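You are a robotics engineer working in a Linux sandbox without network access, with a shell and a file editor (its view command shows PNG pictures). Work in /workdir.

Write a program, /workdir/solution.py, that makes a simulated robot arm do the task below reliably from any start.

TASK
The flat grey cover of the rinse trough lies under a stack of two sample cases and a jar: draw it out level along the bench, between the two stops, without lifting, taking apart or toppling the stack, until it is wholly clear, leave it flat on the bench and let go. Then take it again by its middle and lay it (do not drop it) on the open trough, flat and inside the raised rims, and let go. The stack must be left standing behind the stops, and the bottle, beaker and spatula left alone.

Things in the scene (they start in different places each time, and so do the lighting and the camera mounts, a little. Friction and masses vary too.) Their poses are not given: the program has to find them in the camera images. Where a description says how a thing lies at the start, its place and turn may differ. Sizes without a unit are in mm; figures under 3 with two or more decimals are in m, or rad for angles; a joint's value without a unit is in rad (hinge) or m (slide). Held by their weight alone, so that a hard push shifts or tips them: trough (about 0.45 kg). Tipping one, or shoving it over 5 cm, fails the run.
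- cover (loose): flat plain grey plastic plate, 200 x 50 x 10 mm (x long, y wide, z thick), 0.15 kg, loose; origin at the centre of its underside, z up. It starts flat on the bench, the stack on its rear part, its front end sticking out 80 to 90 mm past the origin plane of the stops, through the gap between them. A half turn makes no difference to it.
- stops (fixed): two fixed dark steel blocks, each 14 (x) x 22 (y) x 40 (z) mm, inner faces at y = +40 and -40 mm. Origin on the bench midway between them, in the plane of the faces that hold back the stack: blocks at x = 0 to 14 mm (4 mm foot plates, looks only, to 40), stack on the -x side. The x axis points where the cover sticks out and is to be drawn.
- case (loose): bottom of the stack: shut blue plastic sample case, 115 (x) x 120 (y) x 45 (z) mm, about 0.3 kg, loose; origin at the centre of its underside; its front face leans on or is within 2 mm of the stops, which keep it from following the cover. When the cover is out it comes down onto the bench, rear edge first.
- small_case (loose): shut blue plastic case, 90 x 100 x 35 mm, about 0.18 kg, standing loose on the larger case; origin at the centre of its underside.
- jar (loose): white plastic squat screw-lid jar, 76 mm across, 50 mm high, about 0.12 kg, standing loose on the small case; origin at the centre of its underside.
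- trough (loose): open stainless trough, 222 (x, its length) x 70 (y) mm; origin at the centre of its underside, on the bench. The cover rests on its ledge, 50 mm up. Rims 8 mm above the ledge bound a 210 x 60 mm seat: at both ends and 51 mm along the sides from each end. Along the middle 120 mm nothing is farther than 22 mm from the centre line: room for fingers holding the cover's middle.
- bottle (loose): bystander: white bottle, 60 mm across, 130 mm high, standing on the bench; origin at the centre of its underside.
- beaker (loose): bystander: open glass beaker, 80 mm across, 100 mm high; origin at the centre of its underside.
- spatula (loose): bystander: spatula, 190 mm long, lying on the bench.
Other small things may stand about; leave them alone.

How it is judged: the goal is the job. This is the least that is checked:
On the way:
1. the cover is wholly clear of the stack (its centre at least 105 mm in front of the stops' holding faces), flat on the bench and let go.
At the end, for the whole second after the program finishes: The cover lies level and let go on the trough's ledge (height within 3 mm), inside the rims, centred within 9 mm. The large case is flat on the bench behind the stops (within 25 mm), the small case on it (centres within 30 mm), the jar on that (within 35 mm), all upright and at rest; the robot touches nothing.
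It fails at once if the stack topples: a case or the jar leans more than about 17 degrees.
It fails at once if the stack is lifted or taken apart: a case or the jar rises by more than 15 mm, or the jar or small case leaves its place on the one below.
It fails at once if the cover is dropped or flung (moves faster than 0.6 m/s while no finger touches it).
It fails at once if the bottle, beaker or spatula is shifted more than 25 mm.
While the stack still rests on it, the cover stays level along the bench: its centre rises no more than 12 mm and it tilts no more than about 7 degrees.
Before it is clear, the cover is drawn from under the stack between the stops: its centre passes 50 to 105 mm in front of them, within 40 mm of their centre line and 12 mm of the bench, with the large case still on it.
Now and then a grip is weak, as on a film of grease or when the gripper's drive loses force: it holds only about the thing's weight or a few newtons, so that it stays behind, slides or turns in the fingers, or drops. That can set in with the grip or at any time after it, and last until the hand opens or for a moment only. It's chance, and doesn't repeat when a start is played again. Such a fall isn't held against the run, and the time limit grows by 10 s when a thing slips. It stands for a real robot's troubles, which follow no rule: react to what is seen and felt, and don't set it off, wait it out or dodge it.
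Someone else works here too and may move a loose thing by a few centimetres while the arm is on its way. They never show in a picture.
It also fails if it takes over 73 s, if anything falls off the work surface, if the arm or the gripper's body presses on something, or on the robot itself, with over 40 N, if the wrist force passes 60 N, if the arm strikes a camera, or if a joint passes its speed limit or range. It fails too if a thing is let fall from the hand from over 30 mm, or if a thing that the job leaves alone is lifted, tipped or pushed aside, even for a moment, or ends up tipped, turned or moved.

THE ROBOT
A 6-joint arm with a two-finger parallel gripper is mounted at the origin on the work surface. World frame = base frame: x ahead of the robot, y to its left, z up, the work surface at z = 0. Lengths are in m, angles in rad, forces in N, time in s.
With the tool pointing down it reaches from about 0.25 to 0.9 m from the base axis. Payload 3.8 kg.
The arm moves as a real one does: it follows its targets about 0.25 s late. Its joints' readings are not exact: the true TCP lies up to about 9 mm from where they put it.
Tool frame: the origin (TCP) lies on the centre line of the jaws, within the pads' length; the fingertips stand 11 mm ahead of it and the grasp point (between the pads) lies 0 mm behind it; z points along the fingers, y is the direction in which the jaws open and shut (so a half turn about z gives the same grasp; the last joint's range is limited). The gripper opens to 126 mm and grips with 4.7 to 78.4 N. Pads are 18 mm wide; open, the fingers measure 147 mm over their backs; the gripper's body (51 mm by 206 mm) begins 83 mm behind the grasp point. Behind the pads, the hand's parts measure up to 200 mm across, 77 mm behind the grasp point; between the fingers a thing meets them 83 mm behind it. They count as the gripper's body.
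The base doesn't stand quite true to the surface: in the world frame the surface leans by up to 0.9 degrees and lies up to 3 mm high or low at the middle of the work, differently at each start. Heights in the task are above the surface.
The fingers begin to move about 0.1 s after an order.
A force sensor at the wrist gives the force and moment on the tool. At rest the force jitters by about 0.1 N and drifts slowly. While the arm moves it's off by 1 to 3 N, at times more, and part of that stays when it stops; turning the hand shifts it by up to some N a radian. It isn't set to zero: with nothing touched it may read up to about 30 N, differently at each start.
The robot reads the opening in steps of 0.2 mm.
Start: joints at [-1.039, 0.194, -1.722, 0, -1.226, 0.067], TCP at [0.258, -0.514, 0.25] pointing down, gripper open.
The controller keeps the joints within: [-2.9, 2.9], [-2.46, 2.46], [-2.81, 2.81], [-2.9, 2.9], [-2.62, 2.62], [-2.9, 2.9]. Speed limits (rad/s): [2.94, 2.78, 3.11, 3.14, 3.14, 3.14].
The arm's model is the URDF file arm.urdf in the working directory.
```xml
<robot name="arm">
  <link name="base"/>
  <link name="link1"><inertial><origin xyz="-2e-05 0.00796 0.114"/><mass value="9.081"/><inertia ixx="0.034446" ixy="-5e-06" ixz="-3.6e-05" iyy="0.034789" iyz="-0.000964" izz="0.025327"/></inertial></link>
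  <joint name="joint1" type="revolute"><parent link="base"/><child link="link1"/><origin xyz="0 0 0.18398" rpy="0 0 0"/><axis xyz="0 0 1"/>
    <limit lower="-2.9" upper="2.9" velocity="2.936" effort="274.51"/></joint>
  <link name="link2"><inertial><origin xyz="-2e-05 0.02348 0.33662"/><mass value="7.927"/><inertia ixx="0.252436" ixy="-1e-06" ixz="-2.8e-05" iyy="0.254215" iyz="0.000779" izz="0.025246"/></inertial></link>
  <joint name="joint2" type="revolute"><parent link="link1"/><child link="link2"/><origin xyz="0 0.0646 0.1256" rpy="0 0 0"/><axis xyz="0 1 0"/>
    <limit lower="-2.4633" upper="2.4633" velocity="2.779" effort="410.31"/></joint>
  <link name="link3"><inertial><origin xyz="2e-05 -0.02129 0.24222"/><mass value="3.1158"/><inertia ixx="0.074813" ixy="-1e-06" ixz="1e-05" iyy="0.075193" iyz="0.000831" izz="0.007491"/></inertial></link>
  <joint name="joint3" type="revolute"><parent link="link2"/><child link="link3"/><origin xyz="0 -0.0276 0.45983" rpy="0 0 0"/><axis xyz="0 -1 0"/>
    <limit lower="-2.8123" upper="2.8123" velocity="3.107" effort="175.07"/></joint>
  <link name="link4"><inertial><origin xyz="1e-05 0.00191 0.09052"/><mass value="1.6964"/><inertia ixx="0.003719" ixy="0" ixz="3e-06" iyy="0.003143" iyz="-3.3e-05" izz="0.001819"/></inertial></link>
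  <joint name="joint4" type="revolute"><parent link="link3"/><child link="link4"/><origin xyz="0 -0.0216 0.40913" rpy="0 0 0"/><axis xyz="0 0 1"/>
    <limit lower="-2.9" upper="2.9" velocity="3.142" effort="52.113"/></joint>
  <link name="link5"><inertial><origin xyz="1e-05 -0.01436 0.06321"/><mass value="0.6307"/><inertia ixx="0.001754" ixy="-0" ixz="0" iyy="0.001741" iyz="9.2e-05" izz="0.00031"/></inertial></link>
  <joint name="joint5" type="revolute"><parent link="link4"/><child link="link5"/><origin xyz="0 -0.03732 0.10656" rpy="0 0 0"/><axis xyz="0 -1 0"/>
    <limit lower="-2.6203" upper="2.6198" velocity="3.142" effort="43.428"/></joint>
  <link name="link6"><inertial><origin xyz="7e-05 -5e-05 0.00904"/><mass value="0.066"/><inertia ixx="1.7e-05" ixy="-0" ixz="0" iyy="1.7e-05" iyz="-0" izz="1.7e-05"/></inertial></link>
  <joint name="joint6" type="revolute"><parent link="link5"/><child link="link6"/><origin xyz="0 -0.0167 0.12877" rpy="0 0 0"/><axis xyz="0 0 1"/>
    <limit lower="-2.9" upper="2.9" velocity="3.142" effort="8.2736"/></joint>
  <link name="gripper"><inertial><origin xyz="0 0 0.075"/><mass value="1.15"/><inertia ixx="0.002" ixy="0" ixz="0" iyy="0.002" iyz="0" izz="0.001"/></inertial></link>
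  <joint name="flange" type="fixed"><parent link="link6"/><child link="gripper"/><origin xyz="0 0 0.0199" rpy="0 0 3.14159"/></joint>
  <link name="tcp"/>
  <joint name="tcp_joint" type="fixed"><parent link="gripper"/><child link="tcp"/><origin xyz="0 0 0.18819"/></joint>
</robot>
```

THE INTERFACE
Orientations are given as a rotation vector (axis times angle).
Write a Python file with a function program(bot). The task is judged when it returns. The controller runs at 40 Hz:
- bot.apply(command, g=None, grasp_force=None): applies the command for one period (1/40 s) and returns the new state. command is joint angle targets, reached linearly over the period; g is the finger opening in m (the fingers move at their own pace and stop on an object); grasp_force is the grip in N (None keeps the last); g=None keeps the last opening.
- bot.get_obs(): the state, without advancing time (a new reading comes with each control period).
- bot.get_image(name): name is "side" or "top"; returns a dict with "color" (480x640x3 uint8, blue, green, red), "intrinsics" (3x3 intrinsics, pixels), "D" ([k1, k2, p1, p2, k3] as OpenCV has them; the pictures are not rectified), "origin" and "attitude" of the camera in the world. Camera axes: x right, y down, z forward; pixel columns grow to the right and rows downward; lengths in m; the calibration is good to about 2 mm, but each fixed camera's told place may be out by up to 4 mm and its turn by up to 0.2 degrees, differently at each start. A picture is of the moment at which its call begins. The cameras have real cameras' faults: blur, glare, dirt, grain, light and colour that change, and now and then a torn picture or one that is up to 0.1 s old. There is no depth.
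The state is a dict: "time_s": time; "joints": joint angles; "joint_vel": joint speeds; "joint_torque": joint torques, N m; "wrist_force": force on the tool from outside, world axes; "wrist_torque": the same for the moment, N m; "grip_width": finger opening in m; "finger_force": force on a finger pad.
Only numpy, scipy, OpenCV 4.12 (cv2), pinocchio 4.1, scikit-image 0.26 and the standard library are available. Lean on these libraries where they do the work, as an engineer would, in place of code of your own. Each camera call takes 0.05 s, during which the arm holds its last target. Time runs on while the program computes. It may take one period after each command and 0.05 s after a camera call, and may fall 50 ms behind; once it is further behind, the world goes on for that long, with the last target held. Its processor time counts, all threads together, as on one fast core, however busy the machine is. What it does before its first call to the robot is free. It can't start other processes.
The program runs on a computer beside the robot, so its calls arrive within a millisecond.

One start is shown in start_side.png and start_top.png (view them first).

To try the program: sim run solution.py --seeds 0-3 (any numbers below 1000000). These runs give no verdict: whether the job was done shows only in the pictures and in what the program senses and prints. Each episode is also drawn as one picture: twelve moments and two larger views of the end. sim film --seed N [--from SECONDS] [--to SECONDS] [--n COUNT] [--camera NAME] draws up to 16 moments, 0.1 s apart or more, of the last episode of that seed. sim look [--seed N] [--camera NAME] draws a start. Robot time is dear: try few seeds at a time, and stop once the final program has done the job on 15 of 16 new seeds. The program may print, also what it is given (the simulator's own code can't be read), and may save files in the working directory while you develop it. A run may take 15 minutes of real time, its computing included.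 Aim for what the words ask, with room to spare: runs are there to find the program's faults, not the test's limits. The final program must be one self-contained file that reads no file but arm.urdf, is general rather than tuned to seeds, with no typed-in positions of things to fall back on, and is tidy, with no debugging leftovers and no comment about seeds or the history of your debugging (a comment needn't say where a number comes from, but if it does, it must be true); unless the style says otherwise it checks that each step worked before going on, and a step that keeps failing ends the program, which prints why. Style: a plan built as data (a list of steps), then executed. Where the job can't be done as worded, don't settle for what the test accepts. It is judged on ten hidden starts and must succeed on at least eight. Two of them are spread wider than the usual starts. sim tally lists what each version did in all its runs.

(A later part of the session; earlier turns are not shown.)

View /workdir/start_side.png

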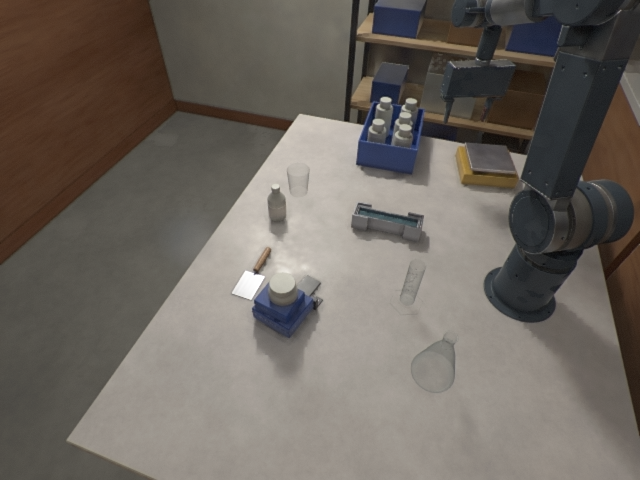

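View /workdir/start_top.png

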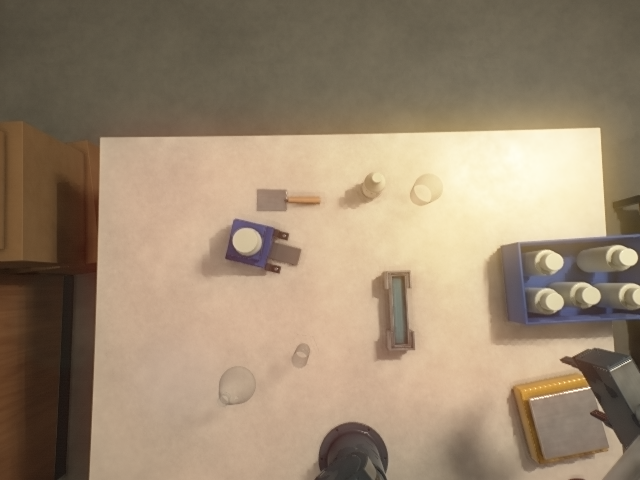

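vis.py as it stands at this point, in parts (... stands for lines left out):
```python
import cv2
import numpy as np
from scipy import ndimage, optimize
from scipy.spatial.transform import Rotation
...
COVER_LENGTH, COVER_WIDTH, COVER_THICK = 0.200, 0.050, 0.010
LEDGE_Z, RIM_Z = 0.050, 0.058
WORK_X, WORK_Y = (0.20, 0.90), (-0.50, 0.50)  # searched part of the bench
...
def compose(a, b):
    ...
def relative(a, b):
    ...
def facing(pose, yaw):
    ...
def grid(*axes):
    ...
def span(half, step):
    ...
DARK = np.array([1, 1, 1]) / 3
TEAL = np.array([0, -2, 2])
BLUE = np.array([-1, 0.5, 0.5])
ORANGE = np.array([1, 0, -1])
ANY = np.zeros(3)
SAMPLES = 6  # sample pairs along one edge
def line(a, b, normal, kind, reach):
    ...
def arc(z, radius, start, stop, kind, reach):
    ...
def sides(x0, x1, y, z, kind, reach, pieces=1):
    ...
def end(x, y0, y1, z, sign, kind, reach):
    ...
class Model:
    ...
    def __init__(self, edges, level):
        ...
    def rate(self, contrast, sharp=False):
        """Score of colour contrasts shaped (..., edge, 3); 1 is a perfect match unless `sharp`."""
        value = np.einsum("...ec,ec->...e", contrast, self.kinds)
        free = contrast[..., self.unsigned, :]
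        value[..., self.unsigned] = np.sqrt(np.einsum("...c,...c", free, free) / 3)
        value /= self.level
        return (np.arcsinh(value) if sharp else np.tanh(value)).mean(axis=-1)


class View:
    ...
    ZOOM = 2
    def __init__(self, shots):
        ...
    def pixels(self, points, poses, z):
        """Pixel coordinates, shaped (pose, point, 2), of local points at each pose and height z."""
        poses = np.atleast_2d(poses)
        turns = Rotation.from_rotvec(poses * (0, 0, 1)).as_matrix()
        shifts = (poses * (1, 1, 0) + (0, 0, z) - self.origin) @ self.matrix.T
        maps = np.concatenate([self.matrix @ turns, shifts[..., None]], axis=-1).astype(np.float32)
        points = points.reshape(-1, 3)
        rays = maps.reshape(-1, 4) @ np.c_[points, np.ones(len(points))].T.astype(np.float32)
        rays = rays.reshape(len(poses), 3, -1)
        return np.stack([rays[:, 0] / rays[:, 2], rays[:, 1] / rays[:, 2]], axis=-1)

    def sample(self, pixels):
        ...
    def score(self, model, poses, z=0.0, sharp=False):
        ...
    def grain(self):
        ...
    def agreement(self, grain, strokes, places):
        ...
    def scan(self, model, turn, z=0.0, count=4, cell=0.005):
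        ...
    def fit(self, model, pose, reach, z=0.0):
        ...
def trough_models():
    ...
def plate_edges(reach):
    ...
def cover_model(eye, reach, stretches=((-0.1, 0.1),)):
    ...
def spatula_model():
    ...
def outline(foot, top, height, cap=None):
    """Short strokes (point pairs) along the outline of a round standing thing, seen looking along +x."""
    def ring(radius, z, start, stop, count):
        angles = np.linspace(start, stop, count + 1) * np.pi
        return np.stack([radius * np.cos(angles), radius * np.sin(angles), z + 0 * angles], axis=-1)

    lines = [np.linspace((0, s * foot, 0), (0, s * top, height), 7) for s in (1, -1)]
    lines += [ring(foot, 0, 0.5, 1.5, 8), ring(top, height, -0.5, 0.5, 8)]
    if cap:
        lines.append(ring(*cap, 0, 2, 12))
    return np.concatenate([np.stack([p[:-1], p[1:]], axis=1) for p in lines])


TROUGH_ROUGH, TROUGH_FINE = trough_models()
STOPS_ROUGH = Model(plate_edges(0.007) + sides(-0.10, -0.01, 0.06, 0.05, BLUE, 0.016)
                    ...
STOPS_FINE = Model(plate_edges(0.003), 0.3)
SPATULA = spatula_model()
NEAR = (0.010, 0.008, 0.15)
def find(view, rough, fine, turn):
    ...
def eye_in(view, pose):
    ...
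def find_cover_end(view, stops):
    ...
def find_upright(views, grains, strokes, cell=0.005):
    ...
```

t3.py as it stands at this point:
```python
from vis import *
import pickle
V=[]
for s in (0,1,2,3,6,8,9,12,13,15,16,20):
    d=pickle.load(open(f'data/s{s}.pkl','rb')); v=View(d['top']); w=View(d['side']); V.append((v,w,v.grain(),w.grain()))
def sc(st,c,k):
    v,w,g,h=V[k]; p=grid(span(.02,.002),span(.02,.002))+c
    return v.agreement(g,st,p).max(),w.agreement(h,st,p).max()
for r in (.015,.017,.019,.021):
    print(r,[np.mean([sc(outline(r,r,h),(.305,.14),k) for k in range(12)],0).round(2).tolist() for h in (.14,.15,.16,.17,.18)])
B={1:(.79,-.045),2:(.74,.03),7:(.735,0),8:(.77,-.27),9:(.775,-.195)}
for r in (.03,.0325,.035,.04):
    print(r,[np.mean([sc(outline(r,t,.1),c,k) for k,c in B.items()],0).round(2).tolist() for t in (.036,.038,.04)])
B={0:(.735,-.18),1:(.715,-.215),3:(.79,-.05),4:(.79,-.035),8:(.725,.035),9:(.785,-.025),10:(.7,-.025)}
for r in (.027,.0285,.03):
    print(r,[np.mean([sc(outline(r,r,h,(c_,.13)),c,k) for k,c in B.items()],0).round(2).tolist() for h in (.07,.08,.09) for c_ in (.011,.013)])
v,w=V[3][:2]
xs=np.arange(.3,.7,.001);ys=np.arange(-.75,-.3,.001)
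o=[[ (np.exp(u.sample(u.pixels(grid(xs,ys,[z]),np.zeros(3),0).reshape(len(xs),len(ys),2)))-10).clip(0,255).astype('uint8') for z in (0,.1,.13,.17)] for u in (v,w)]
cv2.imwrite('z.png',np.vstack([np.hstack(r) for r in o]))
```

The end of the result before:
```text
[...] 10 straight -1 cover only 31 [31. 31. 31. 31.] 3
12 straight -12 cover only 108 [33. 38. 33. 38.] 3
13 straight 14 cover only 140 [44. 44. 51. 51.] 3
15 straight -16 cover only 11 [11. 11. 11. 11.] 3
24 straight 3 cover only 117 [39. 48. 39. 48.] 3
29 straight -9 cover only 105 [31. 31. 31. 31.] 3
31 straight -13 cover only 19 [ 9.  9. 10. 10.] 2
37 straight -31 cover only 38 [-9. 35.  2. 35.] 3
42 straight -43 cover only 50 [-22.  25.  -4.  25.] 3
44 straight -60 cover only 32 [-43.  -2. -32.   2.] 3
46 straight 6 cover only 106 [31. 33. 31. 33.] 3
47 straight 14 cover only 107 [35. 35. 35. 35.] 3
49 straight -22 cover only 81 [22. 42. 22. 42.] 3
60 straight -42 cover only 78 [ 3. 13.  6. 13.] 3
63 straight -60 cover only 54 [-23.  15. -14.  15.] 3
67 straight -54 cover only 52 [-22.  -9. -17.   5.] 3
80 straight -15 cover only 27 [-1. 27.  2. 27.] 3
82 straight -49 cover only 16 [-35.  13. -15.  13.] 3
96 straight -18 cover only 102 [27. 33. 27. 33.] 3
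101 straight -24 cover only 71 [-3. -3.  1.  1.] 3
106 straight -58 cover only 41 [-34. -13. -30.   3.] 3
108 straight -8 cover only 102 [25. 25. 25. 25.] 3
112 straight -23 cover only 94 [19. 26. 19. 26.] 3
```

```bash
cd /workdir; cat > solution.py <<'E'
"""Draw the cover out from under the stack, then lay it on the rinse trough.

The cameras find things by fitting edge models. The fingertips find the bench and the cover's
sides by touch. Before the cover is laid, the top camera sees it in the hand next to the trough,
so the errors of arm and camera cancel. The job itself is the list PLAN at the end of the file.
"""
from collections import Counter, deque, namedtuple

import cv2
import numpy as np
import pinocchio as pin
from scipy import ndimage
from scipy.spatial.transform import Rotation

cv2.setNumThreads(1)

# Things and hand, in m.
COVER_HALF = np.array([0.100, 0.025])
COVER_THICK = 0.010
LEDGE_Z, RIM_Z = 0.050, 0.058
SEAT_HALF = np.array([0.105, 0.030])
BODY_HALF = np.array([0.0255, 0.103])
BODY_ABOVE_TIPS = 0.088
TIP_AHEAD = 0.011
BENCH_X, BENCH_Y = (0.20, 0.90), (-0.50, 0.50)  # the part of the bench that is searched

# How the job is done.
PERIOD = 1 / 40
OPEN, SHUT = 0.086, 0.030
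FINGERS_HALF = np.array([0.009, OPEN / 2 + 0.011])
DRAW_GRIP, CARRY_GRIP = 30.0, 55.0  # N
TIP_GAP = 0.002  # fingertips above the cover's underside
TRAVEL_Z = 0.21
FEEL_SPEED = 0.008
KNOCK_FORCE = 20.0  # N
ROOM = 0.020  # wanted distance from everything that is left alone
CLEAR_X = 0.107  # the cover's centre is this far in front of the stops when it is clear


class Trouble(Exception):
    """A step did not work."""


# ---------------------------------------------------------------------------- planar poses
# A pose is (x, y, yaw); compose and relative broadcast over leading axes.

def compose(a, b):
    """Pose b, given in frame a, in a's parent frame."""
    a, b = np.asarray(a, float), np.asarray(b, float)
    c, s = np.cos(a[..., 2]), np.sin(a[..., 2])
    return np.stack([a[..., 0] + c * b[..., 0] - s * b[..., 1],
                     a[..., 1] + s * b[..., 0] + c * b[..., 1],
                     a[..., 2] + b[..., 2]], axis=-1)


def relative(a, b):
    """Pose b in frame a."""
    a = np.asarray(a, float)
    return compose(a * (0, 0, -1), np.asarray(b, float) - a * (1, 1, 0))


def facing(pose, yaw):
    """The pose, or its half turn, whichever has its yaw nearer to `yaw`."""
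    return np.array([pose[0], pose[1], yaw + (pose[2] - yaw + np.pi / 2) % np.pi - np.pi / 2])


def grid(*axes):
    return np.stack(np.meshgrid(*axes, indexing="ij"), axis=-1).reshape(-1, len(axes))


def span(half, step):
    count = int(round(half / step))
    return np.arange(-count, count + 1) * step


# ---------------------------------------------------------------------------- edge models
# Kinds of edge: how log(blue, green, red) changes from the inner to the outer side.
DARK = np.array([1, 1, 1]) / 3
TEAL = np.array([0, -2, 2])
BLUE = np.array([-1, 0.5, 0.5])
ORANGE = np.array([1, 0, -1])
ANY = np.zeros(3)
SAMPLES = 6  # sample pairs along one edge


def line(a, b, normal, kind, reach):
    """Straight edge from a to b, sampled `reach` to either side along its outward normal."""
    points = np.linspace(a, b, 2 * SAMPLES + 1)[1::2]
    step = reach * np.array([*normal, 0])
    return points - step, points + step, kind


def sides(x0, x1, y, z, kind, reach, pieces=1):
    """Edges along x, at +y and -y."""
    cuts = np.linspace(x0, x1, pieces + 1)
    return [line((a, s * y, z), (b, s * y, z), (0, s), kind, reach)
            for a, b in zip(cuts, cuts[1:]) for s in (1, -1)]


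def end(x, y0, y1, z, sign, kind, reach, pieces=1):
    """Edges along y that face `sign` along x."""
    cuts = np.linspace(y0, y1, pieces + 1)
    return [line((x, a, z), (x, b, z), (sign, 0), kind, reach) for a, b in zip(cuts, cuts[1:])]


class Model:
    """The edges of a thing in its own frame. An edge counts as seen when its contrast passes `level`."""

    def __init__(self, edges, level):
        self.points = np.array([edge[:2] for edge in edges], np.float32)
        self.kinds = np.array([edge[2] for edge in edges], np.float32)
        self.unsigned = ~self.kinds.any(axis=1)
        self.level = level

    def rate(self, contrast, sharp=False):
        """Score of contrasts shaped (..., edge, colour): at most 1, or with a sharper peak and no cap."""
        value = np.einsum("...ec,ec->...e", contrast, self.kinds)
        free = contrast[..., self.unsigned, :]
        value[..., self.unsigned] = np.sqrt(np.einsum("...c,...c", free, free) / 3)
        value /= self.level
        return (np.arcsinh(value) if sharp else np.tanh(value)).mean(axis=-1)


def water_edges():
    edges = sides(-0.09, 0.09, 0.017, LEDGE_Z, TEAL, 0.007, 2)
    return edges + [e for s in (1, -1) for e in end(s * 0.094, -0.012, 0.012, LEDGE_Z, s, TEAL, 0.008)]


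def rim_edges(reach):
    """The rims' tops show as thin bright lines."""
    edges = []
    for s in (1, -1):
        for inset, kind in ((0.005, DARK), (0.0, -DARK)):
            edges += sides(s * 0.063, s * 0.106, 0.035 - inset, RIM_Z, kind, reach)
            edges += end(s * (0.111 - inset), -0.028, 0.028, RIM_Z, s, kind, reach, 2)
    return edges


def opening_edges(reach):
    """The dark opening and the bright wall tops along the trough's middle."""
    edges = sides(-0.09, 0.09, 0.017, LEDGE_Z, DARK, reach, 4)
    edges += sides(-0.058, 0.058, 0.022, LEDGE_Z, -DARK, reach, 2)
    return edges + [e for s in (1, -1) for e in end(s * 0.094, -0.014, 0.014, LEDGE_Z, s, DARK, reach, 2)]


def plate_edges(reach):
    """The dark foot plates of the stops."""
    edges = sides(0.016, 0.038, 0.062, 0.004, DARK, reach) + sides(0.016, 0.038, 0.040, 0.004, -DARK, reach)
    return edges + [e for s in (1, -1) for e in end(0.040, s * 0.042, s * 0.060, 0.004, 1, DARK, reach)]


def cover_model(stretches, eye=(0, 0), kind=ANY, reach=0.003):
    """Outline of some stretches of the cover's length, as seen from `eye` in the cover's frame."""
    length, width = COVER_HALF
    edges = []
    for x0, x1 in stretches:
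        cuts = np.linspace(x0, x1, int(np.ceil((x1 - x0) / 0.035)) + 1)
        for s in (1, -1):
            z = COVER_THICK * (s * eye[1] < width)
            edges += [line((a, s * width, z), (b, s * width, z), (0, s), kind, reach) for a, b in zip(cuts, cuts[1:])]
            if max(s * x0, s * x1) >= length:
                edges += end(s * length, -0.022, 0.022, COVER_THICK * (s * eye[0] < length), s, kind, reach, 2)
    return Model(edges, 0.12)


def outline(foot, top, height, cap=None):
    """Short strokes (point pairs) along the outline of a round standing thing, seen looking along +x."""
    def ring(radius, z, start, stop, count):
        angles = np.linspace(start, stop, count + 1) * np.pi
        return np.stack([radius * np.cos(angles), radius * np.sin(angles), np.full_like(angles, z)], axis=-1)

    lines = [np.linspace((0, s * foot, 0), (0, s * top, height), 7) for s in (1, -1)]
    lines += [ring(foot, 0, 0.5, 1.5, 8), ring(top, height, -0.5, 0.5, 8)]
    if cap:
        lines.append(ring(*cap, 0, 2, 12))
    return np.concatenate([np.stack([points[:-1], points[1:]], axis=1) for points in lines])


WHOLE, FRONT, BOTH_ENDS = [(-0.1, 0.1)], [(0.035, 0.1)], [(-0.1, -0.04), (0.04, 0.1)]
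WATER = Model(water_edges(), 0.25)
TROUGH_ROUGH = Model(water_edges() + sides(-0.09, 0.09, 0.015, LEDGE_Z, DARK, 0.005), 0.25)
TROUGH_FINE = Model(rim_edges(0.0025) + opening_edges(0.0025), 0.12)
RIMS = Model(rim_edges(0.0025), 0.12)
STOPS_ROUGH = Model(plate_edges(0.007) + sides(-0.10, -0.01, 0.06, 0.05, BLUE, 0.016)
                    + end(0.0, -0.03, 0.03, 0.03, 1, BLUE, 0.016), 0.5)
STOPS_FINE = Model(plate_edges(0.003), 0.3)
HANDLE = Model(sides(-0.04, 0.04, 0.009, 0.01, ORANGE, 0.009, 2)
               + [e for s in (1, -1) for e in end(s * 0.047, -0.004, 0.004, 0.01, s, ORANGE, 0.012)], 0.4)
BLADE = Model(sides(0.07, 0.13, 0.031, 0.0, ANY, 0.006, 2) + end(0.14, -0.025, 0.025, 0.0, 1, ANY, 0.008), 0.1)
# Outline, and (radius, height) of the space taken: beaker, bottle, measuring cylinder with its foot.
UPRIGHTS = [(outline(0.035, 0.040, 0.100), [(0.040, 0.100)]),
            (outline(0.030, 0.030, 0.080, cap=(0.013, 0.130)), [(0.030, 0.130)]),
            (outline(0.021, 0.021, 0.150), [(0.022, 0.155), (0.045, 0.010)])]


# ---------------------------------------------------------------------------- cameras

class View:
    """Several frames of one camera: averaged without their extremes, undistorted, in log intensity."""
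    ZOOM = 2

    def __init__(self, bot, name, count=6):
        shots = [bot.get_image(name) for _ in range(count)]
        frames = np.array([shot["color"] for shot in shots])
        total = frames.sum(axis=0, dtype=np.float32) - frames.max(axis=0) - frames.min(axis=0)
        image = np.log(total / (count - 2) + 10)
        intrinsics, distortion = (np.asarray(shots[0][key], float) for key in ("intrinsics", "D"))
        zoomed = np.diag([self.ZOOM, self.ZOOM, 1.0]) @ intrinsics
        size = (image.shape[1] * self.ZOOM, image.shape[0] * self.ZOOM)
        maps = cv2.initUndistortRectifyMap(intrinsics, distortion, None, zoomed, size, cv2.CV_32FC1)
        self.image = cv2.remap(image, *maps, cv2.INTER_CUBIC, borderMode=cv2.BORDER_REPLICATE)
        self.origin = np.asarray(shots[0]["origin"], float)
        self.matrix = zoomed @ Rotation.from_rotvec(shots[0]["attitude"]).as_matrix().T

    def eye(self, pose):
        """Where the camera is, in plan, in the frame of `pose`."""
        return relative(pose, self.origin)[:2]

    def pixels(self, points, poses, z=0.0):
        """Pixel coordinates, shaped (pose, point, 2), of local points at each pose and height z."""
        poses, points = np.atleast_2d(poses), points.reshape(-1, 3)
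        turns = self.matrix @ Rotation.from_rotvec(poses * (0, 0, 1)).as_matrix()
        shifts = (poses * (1, 1, 0) + (0, 0, z) - self.origin) @ self.matrix.T
        maps = np.concatenate([turns, shifts[..., None]], axis=-1).astype(np.float32)
        rays = maps.reshape(-1, 4) @ np.c_[points, np.ones(len(points))].T.astype(np.float32)
        rays = rays.reshape(len(poses), 3, -1)
        return np.stack([rays[:, 0] / rays[:, 2], rays[:, 1] / rays[:, 2]], axis=-1)

    def plan(self, xs, ys, z):
        """The picture laid out on the level plane z."""
        pixels = self.pixels(grid(xs, ys, [z]), np.zeros(3)).reshape(len(xs), len(ys), 2)
        return cv2.remap(cv2.blur(self.image, (3, 3)), pixels, None, cv2.INTER_LINEAR, borderMode=cv2.BORDER_REPLICATE)

    def score(self, model, poses, z=0.0, sharp=False):
        pixels = self.pixels(model.points, poses, z)
        values = cv2.remap(self.image, pixels, None, cv2.INTER_LINEAR, borderMode=cv2.BORDER_REPLICATE)
        outer_minus_inner = np.kron(np.repeat([-1, 1], SAMPLES)[:, None] / SAMPLES, np.eye(3)).astype(np.float32)
        contrast = values.reshape(-1, 6 * SAMPLES) @ outer_minus_inner
        return model.rate(contrast.reshape(len(values), -1, 3), sharp)

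    def scan(self, model, turn, near=None, reach=0.0, count=5, cell=0.005):
        """Best distinct poses of a flat model, with yaws over `turn`, on the bench or within `reach` of `near`."""
        bounds = (BENCH_X, BENCH_Y) if near is None else [(c - reach, c + reach) for c in near[:2]]
        pad = int(np.linalg.norm(model.points[..., :2], axis=-1).max() / cell) + 2
        xs, ys = (np.arange(low - pad * cell, high + pad * cell, cell) for low, high in bounds)
        plan = self.plan(xs, ys, model.points[..., 2].mean())
        rows, cols = len(xs) - 2 * pad, len(ys) - 2 * pad
        yaws = np.arange(0, turn, np.radians(5))
        scores = []
        for yaw in yaws:
            cells = np.rint(compose((0, 0, yaw), model.points[:, :, 1::3])[..., :2] / cell).astype(int) + pad
            contrast = np.zeros((len(cells), rows, cols, 3), np.float32)
            for total, (inner, outer) in zip(contrast, cells):
                for (i, j), (k, m) in zip(inner, outer):
                    total += plan[k:k + rows, m:m + cols]
                    total -= plan[i:i + rows, j:j + cols]
            scores.append(model.rate(np.moveaxis(contrast, 0, 2) / cells.shape[2]))
        best, which = np.max(scores, axis=0), np.argmax(scores, axis=0)
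        peaks = np.argwhere(best == ndimage.maximum_filter(best, 7))
        peaks = peaks[np.argsort(-best[tuple(peaks.T)])[:count]]
        return [np.array([xs[i + pad], ys[j + pad], yaws[which[i, j]]]) for i, j in peaks]

    def fit(self, model, pose, reach=(0.010, 0.008, 0.12), z=0.0):
        """Best pose within about `reach` = (along, across, turn) of `pose`, and its score."""
        for step in np.array([(0.002, 0.002, 0.02), (0.0007, 0.0007, 0.007), (0.0002, 0.0002, 0.002)]):
            poses = compose(pose, grid(*map(span, reach, step)))
            pose = poses[np.argmax(self.score(model, poses, z, sharp=True))]
            reach = np.minimum(reach, 1.5 * step)
        return pose, self.score(model, pose, z)[0]

    def find(self, rough, fine, turn, **where):
        """Pose of a flat thing and its score, the mean of the rough and the fine model's."""
        fits = [self.fit(fine, pose) for pose in self.scan(rough, turn, **where)]
        return max(((pose, (score + self.score(rough, pose)[0]) / 2) for pose, score in fits), key=lambda f: f[1])

    def grain(self):
        """Edge direction at each pixel as (cos, sin) of twice its angle, faded where lost in noise."""
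        smooth = cv2.GaussianBlur(self.image, (0, 0), 1.5)
        gx, gy = cv2.Sobel(smooth, cv2.CV_32F, 1, 0), cv2.Sobel(smooth, cv2.CV_32F, 0, 1)
        xx, yy, xy = (cv2.transform(product, np.ones((1, 3))) for product in (gx * gx, gy * gy, gx * gy))
        energy = xx + yy
        floor = 2 * np.median(energy[::8, ::8]) + 5e-4
        return cv2.merge([yy - xx, -2 * xy]) / (cv2.blur(energy, (7, 7)) + energy + floor)[..., None]

    def agreement(self, grain, strokes, places):
        """How well the grain follows the outline of a round standing thing at each place."""
        away = places - self.origin[:2]
        pixels = self.pixels(strokes, np.c_[places, np.arctan2(away[:, 1], away[:, 0])])
        first, second = pixels[:, 0::2], pixels[:, 1::2]
        seen = cv2.remap(grain, (first + second) / 2, None, cv2.INTER_LINEAR).view(np.complex64)[..., 0]
        along = (second - first).view(np.complex64)[..., 0]
        return (seen * along.conj() / along).real.mean(axis=1)


# ---------------------------------------------------------------------------- obstacles
# Obstacles are upright discs: rows of (x, y, radius, height).

def discs(pose, places, radius, height):
    places = np.asarray(places, float)
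    centres = compose(pose, np.c_[places, np.zeros(len(places))])[:, :2]
    return np.c_[centres, np.tile((radius, height), (len(places), 1))]


def trough_discs(trough):
    ends = grid([-0.111, -0.085, -0.06, 0.06, 0.085, 0.111], [-0.035, 0, 0.035])
    return discs(trough, np.r_[ends, grid(span(0.04, 0.02), [-0.022, 0.022])], 0.0, RIM_Z)


def block_discs(stops):
    return discs(stops, grid([0, 0.014], [-0.062, -0.04, 0.04, 0.062]), 0.0, 0.040)


def stack_discs(stops):
    """The cases and the jar, with slack for where the upper ones stand."""
    return np.r_[discs(stops, grid([-0.09, -0.057, -0.025], span(0.035, 0.035)), 0.025, 0.090),
                 discs(stops, [(-0.057, 0)], 0.052, 0.140)]


def clearance(poses, half, obstacles, floor=0.0):
    """Distance in plan from a rectangle at each pose to the obstacles that reach above `floor`."""
    obstacles = obstacles[obstacles[:, 3] > floor]
    gaps = np.abs(relative(np.asarray(poses)[..., None, :], obstacles[:, :3])[..., :2]) - half
    distance = np.linalg.norm(np.maximum(gaps, 0), axis=-1) + np.minimum(gaps.max(axis=-1), 0)
    return (distance - obstacles[:, 2]).min(axis=-1, initial=1.0)


def hand_clearance(poses, obstacles, tips=0.0):
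    return np.minimum(clearance(poses, FINGERS_HALF, obstacles, tips),
                      clearance(poses, BODY_HALF, obstacles, tips + BODY_ABOVE_TIPS + TIP_GAP))


def find_bystanders(top, side, known, cell=0.006):
    """Discs for the things that are left alone, found away from the `known` discs."""
    xs, ys = np.arange(*BENCH_X, cell), np.arange(*BENCH_Y, cell)
    places = grid(xs, ys)
    found = [np.empty((0, 4))]

    def free(obstacles, room):
        mask = np.ones(len(places), bool)
        for x, y, radius, _ in obstacles:
            mask &= np.hypot(places[:, 0] - x, places[:, 1] - y) > radius + room
        return mask

    unclaimed = free(known, 0.025)
    plan = top.plan(xs, ys, 0.11)
    blue = ndimage.binary_opening((np.median(plan, axis=(0, 1)) - plan) @ BLUE > 0.35, iterations=2)
    fringe = (blue & ~ndimage.binary_erosion(blue)).ravel() & free(known, 0.06)
    found.append(discs(np.zeros(3), places[fringe][::2], 0.0, 0.16))  # a blue crate and what it holds
    unclaimed &= ~ndimage.binary_dilation(blue, iterations=5).ravel()

    handle, score = top.find(HANDLE, HANDLE, np.pi, count=3)
    if score > 0.3:
        spatula = max((handle, handle + (0, 0, np.pi)), key=lambda pose: top.score(BLADE, pose)[0])
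        found += [discs(spatula, grid(span(0.04, 0.02), [0]), 0.012, 0.025),
                  discs(spatula, grid([0.07, 0.1, 0.13], [-0.022, 0.022]), 0.012, 0.010)]

    grains = top.grain(), side.grain()
    for strokes, parts in UPRIGHTS:
        above, aside = (view.agreement(grain, strokes, places).reshape(len(xs), len(ys))
                        for view, grain in zip((top, side), grains))
        votes = (above + ndimage.maximum_filter(aside, 5)).ravel() * unclaimed
        if votes.max() > 0.45:
            place = places[np.argmax(votes)] + grid(span(cell, 0.002), span(cell, 0.002))
            place = place[np.argmax(top.agreement(grains[0], strokes, place))]
            found.append(np.array([(*place, *part) for part in parts]))
            unclaimed &= free(found[-1][:1], 0.015)
    return np.concatenate(found)


def plan_stroke(stops, cover, obstacles):
    """Where to hold the cover and to which pose to draw it next, and the room that leaves.

    The cover goes straight out if it can. Otherwise it is steered, or drawn in two strokes
    that keep the wide hand near the stops.
    """
    ends = grid([0.113, 0.119, 0.126], span(0.032, 0.008), span(0.35, 0.05))
    rear = ends[:, 0] - COVER_HALF[0] * np.cos(ends[:, 2]) - COVER_HALF[1] * np.abs(np.sin(ends[:, 2]))
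    start = facing(relative(stops, cover), 0)
    paths = compose(stops, start + (ends[:, None] - start) * np.linspace(0, 1, 9)[:, None])
    blocks = block_discs(stops)
    between = clearance(paths[:, 2:], COVER_HALF, blocks).min(axis=1)
    obstacles = obstacles[np.linalg.norm(obstacles[:, :2] - compose(stops, (0.12, 0, 0))[:2], axis=1) < 0.25]
    in_the_way = np.r_[obstacles, blocks, stack_discs(stops)]
    holds = np.array([0.078, 0.055, 0.03, 0.005])
    hand = np.array([hand_clearance(compose(paths, (hold, 0, 0)), in_the_way) for hold in holds])
    either_way = np.minimum(clearance(paths, COVER_HALF, obstacles).min(axis=1), hand_clearance(paths[:, -1], in_the_way))
    whole, first, second = hand.min(axis=2), hand[..., :5].min(axis=2), hand[..., 4:].min(axis=2)
    room = np.minimum(either_way, [whole.max(axis=0), np.minimum(first.max(axis=0), second.max(axis=0))])
    cost = (np.maximum(ROOM - room, 0) + 2 * np.maximum(0.008 - between, 0) + (rear < 0.009)
            + 0.1 * np.abs(ends[:, 1]) + 0.01 * np.abs(ends[:, 2]) - 0.15 * ends[:, 0] + [[0], [0.007]])
    in_two, best = np.unravel_index(np.argmin(cost), cost.shape)
    hold = holds[np.argmax(np.minimum((first if in_two else whole)[:, best], 1.5 * ROOM))]
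    return hold, paths[best, 4 if in_two else -1], room[in_two, best]


# ---------------------------------------------------------------------------- arm

class Arm:
    """Cartesian moves of a hand that points down. A target is (x, y, yaw, z, roll) of the TCP."""
    # A joint that reverses sticks until its servo has summed enough error (rad s); most of it is fed forward.
    STICTION = np.array([15, 15, 15, 15, 15, 5]) * 1e-4

    def __init__(self, bot):
        self.bot = bot
        self.model = pin.buildModelFromUrdf("arm.urdf")
        self.data = self.model.createData()
        self.tcp = self.model.getFrameId("tcp")
        self.obs = bot.get_obs()
        self.joints = np.array(self.obs["joints"])
        self.target = self.reading()
        self.wound = self.STICTION / 2
        self.forces = deque([self.obs["wrist_force"]], maxlen=6)

    def reading(self):
        """The target that the joints' readings amount to."""
        pin.framesForwardKinematics(self.model, self.data, np.asarray(self.obs["joints"]))
        frame = self.data.oMf[self.tcp]
        roll, _, yaw = pin.rpy.matrixToRpy(frame.rotation @ np.diag([1.0, -1.0, -1.0]))
        return np.array([*frame.translation[:2], yaw, frame.translation[2], roll])

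    def solve(self, target):
        x, y, yaw, z, roll = target
        goal = pin.SE3(pin.rpy.rpyToMatrix(np.pi + roll, 0, yaw), np.array([x, y, z]))
        joints = self.joints
        for _ in range(10):
            pin.framesForwardKinematics(self.model, self.data, joints)
            error = pin.log6(self.data.oMf[self.tcp].actInv(goal)).vector
            if np.linalg.norm(error) < 1e-6:
                break
            joints = joints + np.linalg.solve(pin.computeFrameJacobian(self.model, self.data, joints, self.tcp), error)
        limits = self.model.upperPositionLimit - 0.02
        if np.abs(joints - self.joints).max() > 2.6 * PERIOD or (np.abs(joints) > limits).any():
            raise Trouble("the arm cannot reach there")
        return joints

    def step(self, target=None, opening=None, grip=None):
        if target is not None:
            self.joints, self.target = self.solve(target), np.array(target)
        error = self.joints - self.obs["joints"]
        lacking = np.where(error > 0, self.STICTION, 0) - self.wound
        kick = np.clip(lacking / PERIOD, -0.012, 0.012) * (np.abs(error) > 0.0005)
        self.wound = np.clip(self.wound + (error + kick) * PERIOD, 0, self.STICTION)
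        self.obs = self.bot.apply(self.joints + kick, opening, grip)
        self.forces.append(self.obs["wrist_force"])

    def wait(self, seconds):
        for _ in range(round(seconds / PERIOD)):
            self.step()

    def settle(self, tolerance=0.001, patience=1.2):
        for _ in range(round(patience / PERIOD)):
            if np.abs(self.joints - self.obs["joints"]).max() < tolerance:
                break
            self.step()

    def force(self, count=6):
        return np.mean(list(self.forces)[-count:], axis=0)

    def halt(self):
        """Make the place where the hand is its target."""
        here = self.reading()
        self.joints, self.target = np.array(self.obs["joints"]), here

    def holding(self):
        return abs(self.obs["grip_width"] - 2 * COVER_HALF[1]) < 0.005

    def ramp(self, seconds):
        """Progress from 0 to 1 at each period, with least jerk."""
        u = np.linspace(0, 1, round(seconds / PERIOD) + 1)[1:]
        return u ** 3 * (10 - 15 * u + 6 * u * u)

    def move(self, pose, z, roll=0.0, speed=0.45, carrying=False):
        """Straight move; `speed` is the mean speed of a long one."""
        start, rest = self.target, self.force()
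        way = np.array([*pose, z, roll]) - start
        length = np.linalg.norm(way[[0, 1, 3]])
        seconds = max(0.35 + length / speed, 0.3 + abs(way[2]) / 1.2, 0.3 + abs(way[4]) / 0.4)
        for u in self.ramp(seconds):
            self.step(start + u * way)
            if np.linalg.norm(self.force(2) - rest) > KNOCK_FORCE and z <= start[3]:
                self.halt()
                raise Trouble("the hand met something")
            if carrying and not self.holding():
                self.halt()
                raise Trouble("the cover slipped out of the fingers")

    def rise(self, z, **how):
        self.move(self.target[:3], z, **how)

    def feel_down(self, lowest, threshold=3.0):
        """Lower slowly until something is touched; the height of the touch, or None."""
        self.settle(0.004)
        rest = self.force()[2]
        while self.target[3] > lowest:
            self.step(self.target - (0, 0, 0, FEEL_SPEED * PERIOD, 0))
            if self.force(1)[2] - rest > threshold:
                z = self.reading()[3]
                self.step(np.r_[self.target[:3], z, 0.0])
                return z
        return None

    def grip(self, force):
        self.step(opening=SHUT, grip=force)
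        for _ in range(round(0.8 / PERIOD)):
            self.step()
            if self.obs["finger_force"] > 0.8 * force:
                break
        self.wait(0.1)
        if not self.holding():
            raise Trouble("the fingers did not close on the cover")

    def release(self):
        """Open gently at first, so that the cover stays where it is."""
        for opening in np.linspace(min(self.obs["grip_width"], OPEN), OPEN, 10):
            self.step(opening=opening)
        self.wait(0.2)


def hand_pose(pose):
    """The grasp at `pose` or its half turn, whichever keeps the last joint well within its range."""
    return facing(pose, np.arctan2(pose[1], pose[0]) - 0.8)


# ---------------------------------------------------------------------------- the job

class Job:
    """What is known so far, and the steps."""

    def __init__(self, bot):
        self.bot = bot
        self.arm = Arm(bot)
        self.park = self.arm.target
        self.stops = self.trough = self.cover = self.bystanders = None
        self.cover_z = 0.0  # height of the lying cover's underside
        self.hold = self.stroke_end = None
        self.touches = []  # TCP readings (x, y, z) with the fingertips on the bench
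        self.shift = np.zeros(3)  # what to add to a seen pose to get the arm's reading there
        self.picked_from = None  # the hand's target at the pick, while the cover is in the air
        self.hand_in_cover = None

    def bench(self, pose):
        """The TCP's height reading with the fingertips on the bench at `pose`."""
        if not self.touches:
            return TIP_AHEAD
        touches = np.array(self.touches)
        centre = touches.mean(axis=0)
        offsets = touches - centre
        slope = np.linalg.solve(offsets[:, :2].T @ offsets[:, :2] + 0.03 ** 2 * np.eye(2), offsets[:, :2].T @ offsets[:, 2])
        return centre[2] + slope @ (pose[:2] - centre[:2])

    def obstacles(self):
        return np.r_[self.bystanders, trough_discs(self.trough)]

    def see_trough(self, top):
        where = {} if self.trough is None else {"near": self.trough, "reach": 0.08}
        trough, score = top.find(TROUGH_ROUGH, TROUGH_FINE, np.pi, **where)
        if score < 0.35:
            raise Trouble("the trough is not to be seen")
        self.trough = trough

    def see_bystanders(self, top):
        known = np.r_[trough_discs(self.trough), stack_discs(self.stops)]
        self.bystanders = find_bystanders(top, View(self.bot, "side"), known)

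    def touch_bench(self, pose):
        """Come down with open fingers at `pose` until they touch the bench."""
        arm = self.arm
        doubt = (0.016, 0.007, 0.005)[min(len(self.touches), 2)]
        expected = self.bench(pose)
        arm.move(pose, arm.target[3])
        arm.settle(0.02)
        if self.touches:
            arm.rise(expected + COVER_THICK + doubt, speed=0.25)
            arm.rise(expected + doubt, speed=0.02)
        else:
            arm.rise(expected + doubt, speed=0.2)
        z = arm.feel_down(expected - doubt - 0.006)
        if z is None or z > expected + doubt:
            raise Trouble("the fingertips did not find the bench")
        self.touches.append((*pose[:2], z))
        arm.step(np.r_[pose, z + TIP_GAP, 0.0])

    # Steps

    def survey(self):
        top = View(self.bot, "top")
        self.stops, score = top.find(STOPS_ROUGH, STOPS_FINE, 2 * np.pi)
        if score < 0.4:
            raise Trouble("the stops are not to be seen")
        guess = compose(self.stops, (-0.015, 0, 0))
        self.cover, score = top.fit(cover_model(FRONT, top.eye(guess)), guess, (0.008, 0.010, 0.04))
        if score < 0.3:
            raise Trouble("the cover is not to be seen between the stops")
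        self.see_trough(top)
        self.see_bystanders(top)

    def plan_draw(self):
        self.hold, self.stroke_end, room = plan_stroke(self.stops, self.cover, self.obstacles())
        print(f"stroke to {np.round(relative(self.stops, self.stroke_end), 3)}, {room * 1000:.0f} mm of room")
        if room < -0.015:
            raise Trouble("there is no room to draw the cover out")

    def feel_path(self):
        """Touch the bench where the stroke will end, to learn its slope along the way."""
        self.arm.step(opening=OPEN)
        if not self.touches:
            self.touch_bench(hand_pose(compose(self.stroke_end, (self.hold, 0, 0))))
            self.arm.rise(self.arm.target[3] + 0.022)

    def take_end(self):
        """Straddle the cover, find it with one finger, and grip it without pushing it aside."""
        arm = self.arm
        seen = hand_pose(compose(self.cover, (self.hold, 0, 0)))
        self.touch_bench(seen + self.shift)
        arm.settle()
        arm.wait(0.15)
        if arm.obs["finger_force"] > 0.1:
            raise Trouble("the fingertips are not free of the bench")
        rest = arm.force()
        opening = OPEN
        while arm.obs["finger_force"] < 0.1 and opening > SHUT:
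            opening -= 0.035 * PERIOD
            arm.step(opening=opening, grip=10.0)
        opening = arm.obs["grip_width"]
        for _ in range(4):
            arm.step(opening=opening + 0.002)
        across = relative(arm.target[:3] * (0, 0, 1), arm.force(5) - rest)[1]
        slack = opening / 2 - COVER_HALF[1]
        if slack < -0.003:
            raise Trouble("the cover is not between the fingers")
        if slack > 0.0015:
            arm.move(compose(arm.target[:3], (0, np.sign(across) * slack, 0)), arm.target[3], speed=0.03)
            arm.settle()
        print(f"slack {slack * 1000:.1f} mm, push {across:.2f} N")
        self.shift = arm.target[:3] - seen
        arm.grip(DRAW_GRIP)

    def draw(self):
        """Draw the cover along the bench, giving way upward if it is pressed onto it."""
        arm = self.arm
        grasp = (self.hold, 0, 0)
        way = facing(self.stroke_end - self.cover, 0)
        offset = arm.target[:3] - compose(self.cover, grasp)
        height = arm.target[3] - self.bench(arm.target)
        rest = arm.force()
        progress = arm.ramp(1.2 + np.linalg.norm(way[:2]) / 0.05)
        for u in np.r_[progress, np.ones(16)]:
            pose = compose(self.cover + u * way, grasp) + offset
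            push = arm.force(2) - rest
            height += 0.0001 * (push[2] > 5.0)
            arm.step(np.r_[pose, self.bench(pose) + height, 0.0])
            if np.linalg.norm(push[:2]) > KNOCK_FORCE:
                arm.halt()
                raise Trouble("the cover is caught on something")
            if arm.obs["grip_width"] < SHUT + 0.01:
                arm.halt()
                raise Trouble("the cover slipped out of the fingers")

    def let_go(self):
        """Open the hand and take the arm out of the cameras' way; a cover still in the air is put back first."""
        arm = self.arm
        if self.picked_from is not None and arm.holding():
            pose, z = self.picked_from[:3], self.picked_from[3]
            arm.rise(max(arm.target[3], self.carry_height(arm.target[:3], pose)))
            arm.move(pose, arm.target[3])
            arm.rise(z + 0.015, speed=0.1)
            arm.feel_down(z - 0.002, threshold=8.0)
        self.picked_from = None
        arm.release()
        arm.rise(max(arm.target[3], TRAVEL_Z), speed=0.35)
        arm.move(self.park[:3], self.park[3], speed=0.65)

    def check_clear(self):
        top = View(self.bot, "top")
        self.see_trough(top)
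        poses = compose(self.stops, grid(np.arange(-0.025, 0.18, 0.005), span(0.065, 0.005), span(0.48, 0.06)))
        poses = poses[(clearance(poses, COVER_HALF, trough_discs(self.trough)) > -0.008)
                      & (clearance(poses, COVER_HALF, block_discs(self.stops)) > -0.008)]
        guess = poses[np.argmax(top.score(cover_model(FRONT, kind=DARK, reach=0.005), poses, sharp=True))]
        showing = min(relative(self.stops, guess)[0] - 0.02, COVER_HALF[0])
        self.cover, score = top.fit(cover_model([(-showing, 0.1)], top.eye(guess)), guess)
        if score < 0.3:
            raise Trouble("the cover is not to be seen")
        self.see_bystanders(top)
        out = relative(self.stops, self.cover)
        print(f"cover at {np.round(out, 3)} score {score:.2f}")
        if out[0] < CLEAR_X:
            raise Trouble(f"the cover's centre is only {out[0] * 1000:.0f} mm in front of the stops")

    def take_middle(self):
        arm = self.arm
        pose = hand_pose(self.cover) + self.shift
        if self.cover_z == 0:
            if hand_clearance(self.cover, self.obstacles()) < -0.015:
                raise Trouble("there is no room for the hand at the cover's middle")
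            self.touch_bench(pose)
        else:
            arm.move(pose, arm.target[3])
            arm.settle(0.02)
            arm.rise(self.bench(pose) + self.cover_z + TIP_GAP, speed=0.12)
        arm.settle()
        arm.grip(CARRY_GRIP)
        self.picked_from = arm.target

    def carry_height(self, start, goal):
        """Lowest TCP height at which cover and hand pass over everything between two poses."""
        path = np.linspace(start, goal, 20)
        obstacles = np.r_[self.obstacles(), stack_discs(self.stops)]
        for height in np.arange(RIM_Z + ROOM, 0.2, 0.01):
            room = min(clearance(path, COVER_HALF, obstacles, height - ROOM).min(),
                       clearance(path, BODY_HALF, obstacles, height + BODY_ABOVE_TIPS - 2.5 * ROOM).min())
            if room > ROOM:
                break
        return self.bench(goal) + TIP_GAP + height

    def carry(self):
        """Hold the cover beside the trough, the wrist leaning out of the top camera's line of sight."""
        arm = self.arm
        over = hand_pose(self.trough)
        camera = View(self.bot, "top", 3)
        eye = camera.eye(over)[1]
        beside = compose(over, (0, -np.sign(eye) * 0.085, 0))
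        roll = np.sign(eye) * max(0.48 - np.arctan2(abs(eye) + 0.085, camera.origin[2] - 0.1), 0)
        z = self.carry_height(arm.target[:3], beside)
        arm.rise(z, speed=0.15, carrying=True)
        arm.settle(0.01)
        arm.move(beside, z, roll, speed=0.25, carrying=True)
        arm.settle()

    def aim(self):
        """See the held cover and the trough in one picture."""
        arm = self.arm
        top = View(self.bot, "top")
        View(self.bot, "side")
        arm.step()
        if not arm.holding():
            raise Trouble("the cover slipped out of the fingers")
        self.see_trough(top)
        reading = arm.reading()
        hand, roll = reading[:3], reading[4]
        model = cover_model(BOTH_ENDS, top.eye(hand))
        below_tcp = model.points - (0, 0, TIP_AHEAD + TIP_GAP)
        model.points = below_tcp @ Rotation.from_rotvec((roll, 0, 0)).as_matrix().T
        z = reading[3] - self.bench(self.trough) + TIP_AHEAD
        cover, score = top.fit(model, hand - self.shift, (0.040, 0.014, 0.04), z)
        self.hand_in_cover = relative(cover, hand)
        print(f"in hand {np.round(self.hand_in_cover, 4)} score {score:.2f} z {z:.4f} reading {reading.tolist()}")
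        if score < 0.3:
            raise Trouble("the cover is not to be seen in the hand")
        if abs(self.hand_in_cover[0]) > 0.03:
            raise Trouble("the cover is not held by its middle")

    def lay(self):
        arm = self.arm
        pose = compose(facing(self.trough, arm.target[2]), self.hand_in_cover)
        seated = self.bench(pose) + LEDGE_Z + TIP_GAP
        arm.move(pose, arm.target[3], speed=0.2, carrying=True)
        arm.rise(seated + 0.015, speed=0.1, carrying=True)
        z = arm.feel_down(seated - 0.012)
        if z is None:
            raise Trouble("the cover did not meet the trough")
        print(f"touch {1000 * (z - seated):.1f} mm above the ledge, error {np.round(arm.reading() - arm.target, 4)}")
        self.picked_from = None

    def check_seated(self):
        top = View(self.bot, "top")
        View(self.bot, "side")
        print("water", top.score(WATER, self.trough))


# Each step names the step to go on with if it fails, and how often it may fail.
Step = namedtuple("Step", "name action fallback failures")
PLAN = [
    Step("survey the bench", Job.survey, "survey the bench", 2),
    Step("plan the draw", Job.plan_draw, "survey the bench", 1),
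    Step("feel the bench", Job.feel_path, "leave it on the bench", 1),
    Step("take the cover's end", Job.take_end, "leave it on the bench", 2),
    Step("draw it out", Job.draw, "leave it on the bench", 2),
    Step("leave it on the bench", Job.let_go, "leave it on the bench", 1),
    Step("check it is clear", Job.check_clear, "plan the draw", 3),
    Step("take its middle", Job.take_middle, "let go", 2),
    Step("carry it", Job.carry, "let go", 2),
    Step("aim at the trough", Job.aim, "let go", 2),
    Step("lay it", Job.lay, "let go", 2),
    Step("let go", Job.let_go, "let go", 1),
    Step("check it is seated", Job.check_seated, "take its middle", 3),
]


def program(bot):
    job = Job(bot)
    names = [step.name for step in PLAN]
    failures = Counter()
    index = 0
    while index < len(PLAN):
        step = PLAN[index]
        try:
            step.action(job)
            print(f"{bot.get_obs()['time_s']:5.1f} s  {step.name}: done")
            index += 1
        except Trouble as trouble:
            print(f"{bot.get_obs()['time_s']:5.1f} s  {step.name}: {trouble}")
            failures[step.name] += 1
            if failures[step.name] > step.failures:
                print(f"Giving up: '{step.name}' keeps failing.")
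                return
            index = names.index(step.fallback)
    print("The cover is on the trough.")
E
cat > spy.py <<'E'

_program = program
def program(bot):
    import pickle, time
    class Spy:
        log=[]; pics=[]; last=None
        def get_obs(s): return bot.get_obs()
        def apply(s,q,g=None,f=None):
            o=bot.apply(q,g,f); s.last=None
            s.log.append(np.r_[o['time_s'],q,o['joints'],o['wrist_force'],o['wrist_torque'],o['grip_width'],o['finger_force']]); return o
        def get_image(s,n):
            if s.last!=n: s.pics.append((n,bot.get_obs()['time_s'],bot.get_obs()['joints'],[])); s.last=n
            i=bot.get_image(n); s.pics[-1][3].append(i); return i
    s=Spy()
    try: _program(s)
    finally: pickle.dump((np.array(s.log),s.pics),open(f'data/run_{SEED}.pkl','wb'))
E
cat > go.sh <<'E'
#!/bin/bash
for s in "$@"; do (cat solution.py; echo "SEED=$s"; cat spy.py) > dev_$s.py; (sim run dev_$s.py --seeds $s > data/out_$s.txt 2>&1; rm dev_$s.py) ; cat data/out_$s.txt; done
E
chmod +x go.sh
cat > dbg.py <<'E'
from solution import *
import pickle
class Fake:
    def __init__(s,shots): s.s=shots; s.i=-1
    def get_image(s,n): s.i+=1; return s.s[s.i%len(s.s)]
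def mk(shots): return View(Fake(shots),'',max(3,len(shots)))
def show(v): return (np.exp(v.image)-10).clip(0,255).astype('uint8')
def load(s): return pickle.load(open(f'data/run_{s}.pkl','rb'))
def rect(v,pose,z,hx=.14,hy=.06,res=.0004):
    X=np.arange(-hx,hx,res);Y=np.arange(-hy,hy,res)
    px=v.pixels(grid(X,Y,[z]),pose).reshape(len(X),len(Y),2).transpose(1,0,2).copy()
    return cv2.remap(show(v),px,None,cv2.INTER_CUBIC)
E
cat > t6.py <<'E'
from dbg import *
import time
np.set_printoptions(precision=3,suppress=True,linewidth=200)
for s in (0,1,2,3,4,6,8,9,11,12,13,15,16,17,18,20):
    d=pickle.load(open(f'data/s{s}.pkl','rb')); v=mk(d['top']); w=mk(d['side']); t=time.process_time()
    st=v.find(STOPS_ROUGH,STOPS_FINE,2*np.pi); tr=v.find(TROUGH_ROUGH,TROUGH_FINE,np.pi); g=compose(st[0],(-.015,0,0)); cv=v.fit(cover_model(FRONT,v.eye(g)),g,(.008,.01,.04))
    t1=time.process_time(); B=find_bystanders(v,w,np.r_[trough_discs(tr[0]),stack_discs(st[0])]); t2=time.process_time()
    h,e,r=plan_stroke(st[0],cv[0],np.r_[B,trough_discs(tr[0])])
    print(s,np.array([st[1],tr[1],cv[1]]),B[(B[:,2]>.02)&(B[:,3]>.05),:3].ravel(),B[B[:,3]==.025][2:3,:2],(B[:,3]==.16).sum(),h,relative(st[0],e),round(r,3),np.diff([t,t1,t2,time.process_time()]))
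E
export OMP_NUM_THREADS=1 OPENBLAS_NUM_THREADS=1; python3 t6.py
```

```text
0 [0.589 0.891 0.63 ] [ 0.782 -0.082  0.04   0.736 -0.182  0.03   0.306  0.142  0.022] [[ 0.184 -0.469]] 48 0.078 [ 0.126 -0.008  0.   ] 0.045 [1.081 1.778 0.057]
1 [0.858 0.811 0.941] [ 0.788 -0.044  0.04   0.718 -0.218  0.03   0.3    0.148  0.022] [[0.732 0.176]] 49 0.078 [0.126 0.    0.   ] 0.026 [0.674 0.761 0.083]
2 [0.922 0.826 0.985] [0.738 0.03  0.04  0.308 0.14  0.022] [[0.779 0.179]] 48 0.055 [ 0.126 -0.008 -0.05 ] 0.018 [0.661 1.186 0.062]
3 [0.852 0.845 0.813] [ 0.712 -0.196  0.04   0.792 -0.052  0.03   0.302  0.138  0.022] [[0.79  0.097]] 47 0.078 [ 0.126 -0.     0.   ] 0.038 [0.746 0.75  0.081]
4 [0.906 0.465 0.986] [ 0.778 -0.062  0.04   0.77  -0.256  0.03   0.302  0.142  0.022] [[0.724 0.156]] 42 0.078 [ 0.126 -0.     0.   ] 0.042 [0.616 0.996 0.066]
6 [0.945 0.693 0.984] [ 0.792 -0.192  0.04   0.792 -0.036  0.03   0.302  0.138  0.022] [[0.809 0.168]] 49 0.078 [ 0.126 -0.     0.   ] 0.02 [0.6   0.584 0.046]
8 [0.934 0.667 0.976] [ 0.726 -0.1    0.04   0.754 -0.218  0.03   0.304  0.14   0.022] [[0.802 0.12 ]] 19 0.055 [ 0.113 -0.016 -0.2  ] 0.02 [0.56  1.677 0.08 ]
9 [0.895 0.853 0.848] [ 0.788 -0.046  0.04   0.788 -0.24   0.03   0.31   0.142  0.022] [[0.791 0.091]] 41 0.005 [0.113 0.008 0.15 ] -0.025 [0.635 0.682 0.105]
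11 [0.822 0.56  0.976] [ 0.78  -0.234  0.04   0.71   0.     0.03   0.3    0.14   0.022] [[0.766 0.098]] 0 0.078 [ 0.126 -0.     0.   ] 0.026 [0.694 0.75  0.062]
12 [0.936 0.882 0.992] [ 0.736  0.     0.04   0.73  -0.258  0.03   0.304  0.144  0.022] [[0.777 0.111]] 38 0.078 [0.126 0.024 0.3  ] 0.022 [0.642 1.471 0.049]
13 [0.803 0.853 0.932] [ 0.77  -0.268  0.04   0.728  0.034  0.03   0.304  0.142  0.022] [[0.771 0.14 ]] 45 0.078 [ 0.126  0.    -0.05 ] 0.02 [0.611 0.844 0.075]
15 [0.91  0.853 0.992] [ 0.772 -0.194  0.04   0.788 -0.028  0.03   0.302  0.142  0.022] [[0.772 0.116]] 46 0.055 [ 0.113 -0.016 -0.25 ] -0.001 [0.736 2.061 0.109]
16 [0.943 0.864 0.976] [ 0.766 -0.232  0.04   0.7   -0.026  0.03   0.302  0.138  0.022] [[0.787 0.136]] 17 0.055 [ 0.119 -0.     0.05 ] 0.019 [0.609 0.897 0.065]
17 [0.92  0.767 0.945] [ 0.722 -0.234  0.04   0.754 -0.006  0.03 ] [[0.743 0.166]] 34 0.078 [ 0.126 -0.     0.   ] 0.04 [0.585 0.692 0.04 ]
18 [0.902 0.61  0.837] [ 0.768 -0.208  0.04   0.734 -0.068  0.03   0.63  -0.48   0.022] [[ 0.533 -0.505]] 41 0.078 [0.126 0.    0.   ] 0.046 [0.574 1.728 0.044]
20 [0.913 0.729 0.995] [ 0.798 -0.058  0.04   0.744 -0.288  0.03   0.302  0.138  0.022] [[0.74  0.154]] 48 0.078 [0.126 0.    0.   ] 0.039 [0.571 0.691 0.119]
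```

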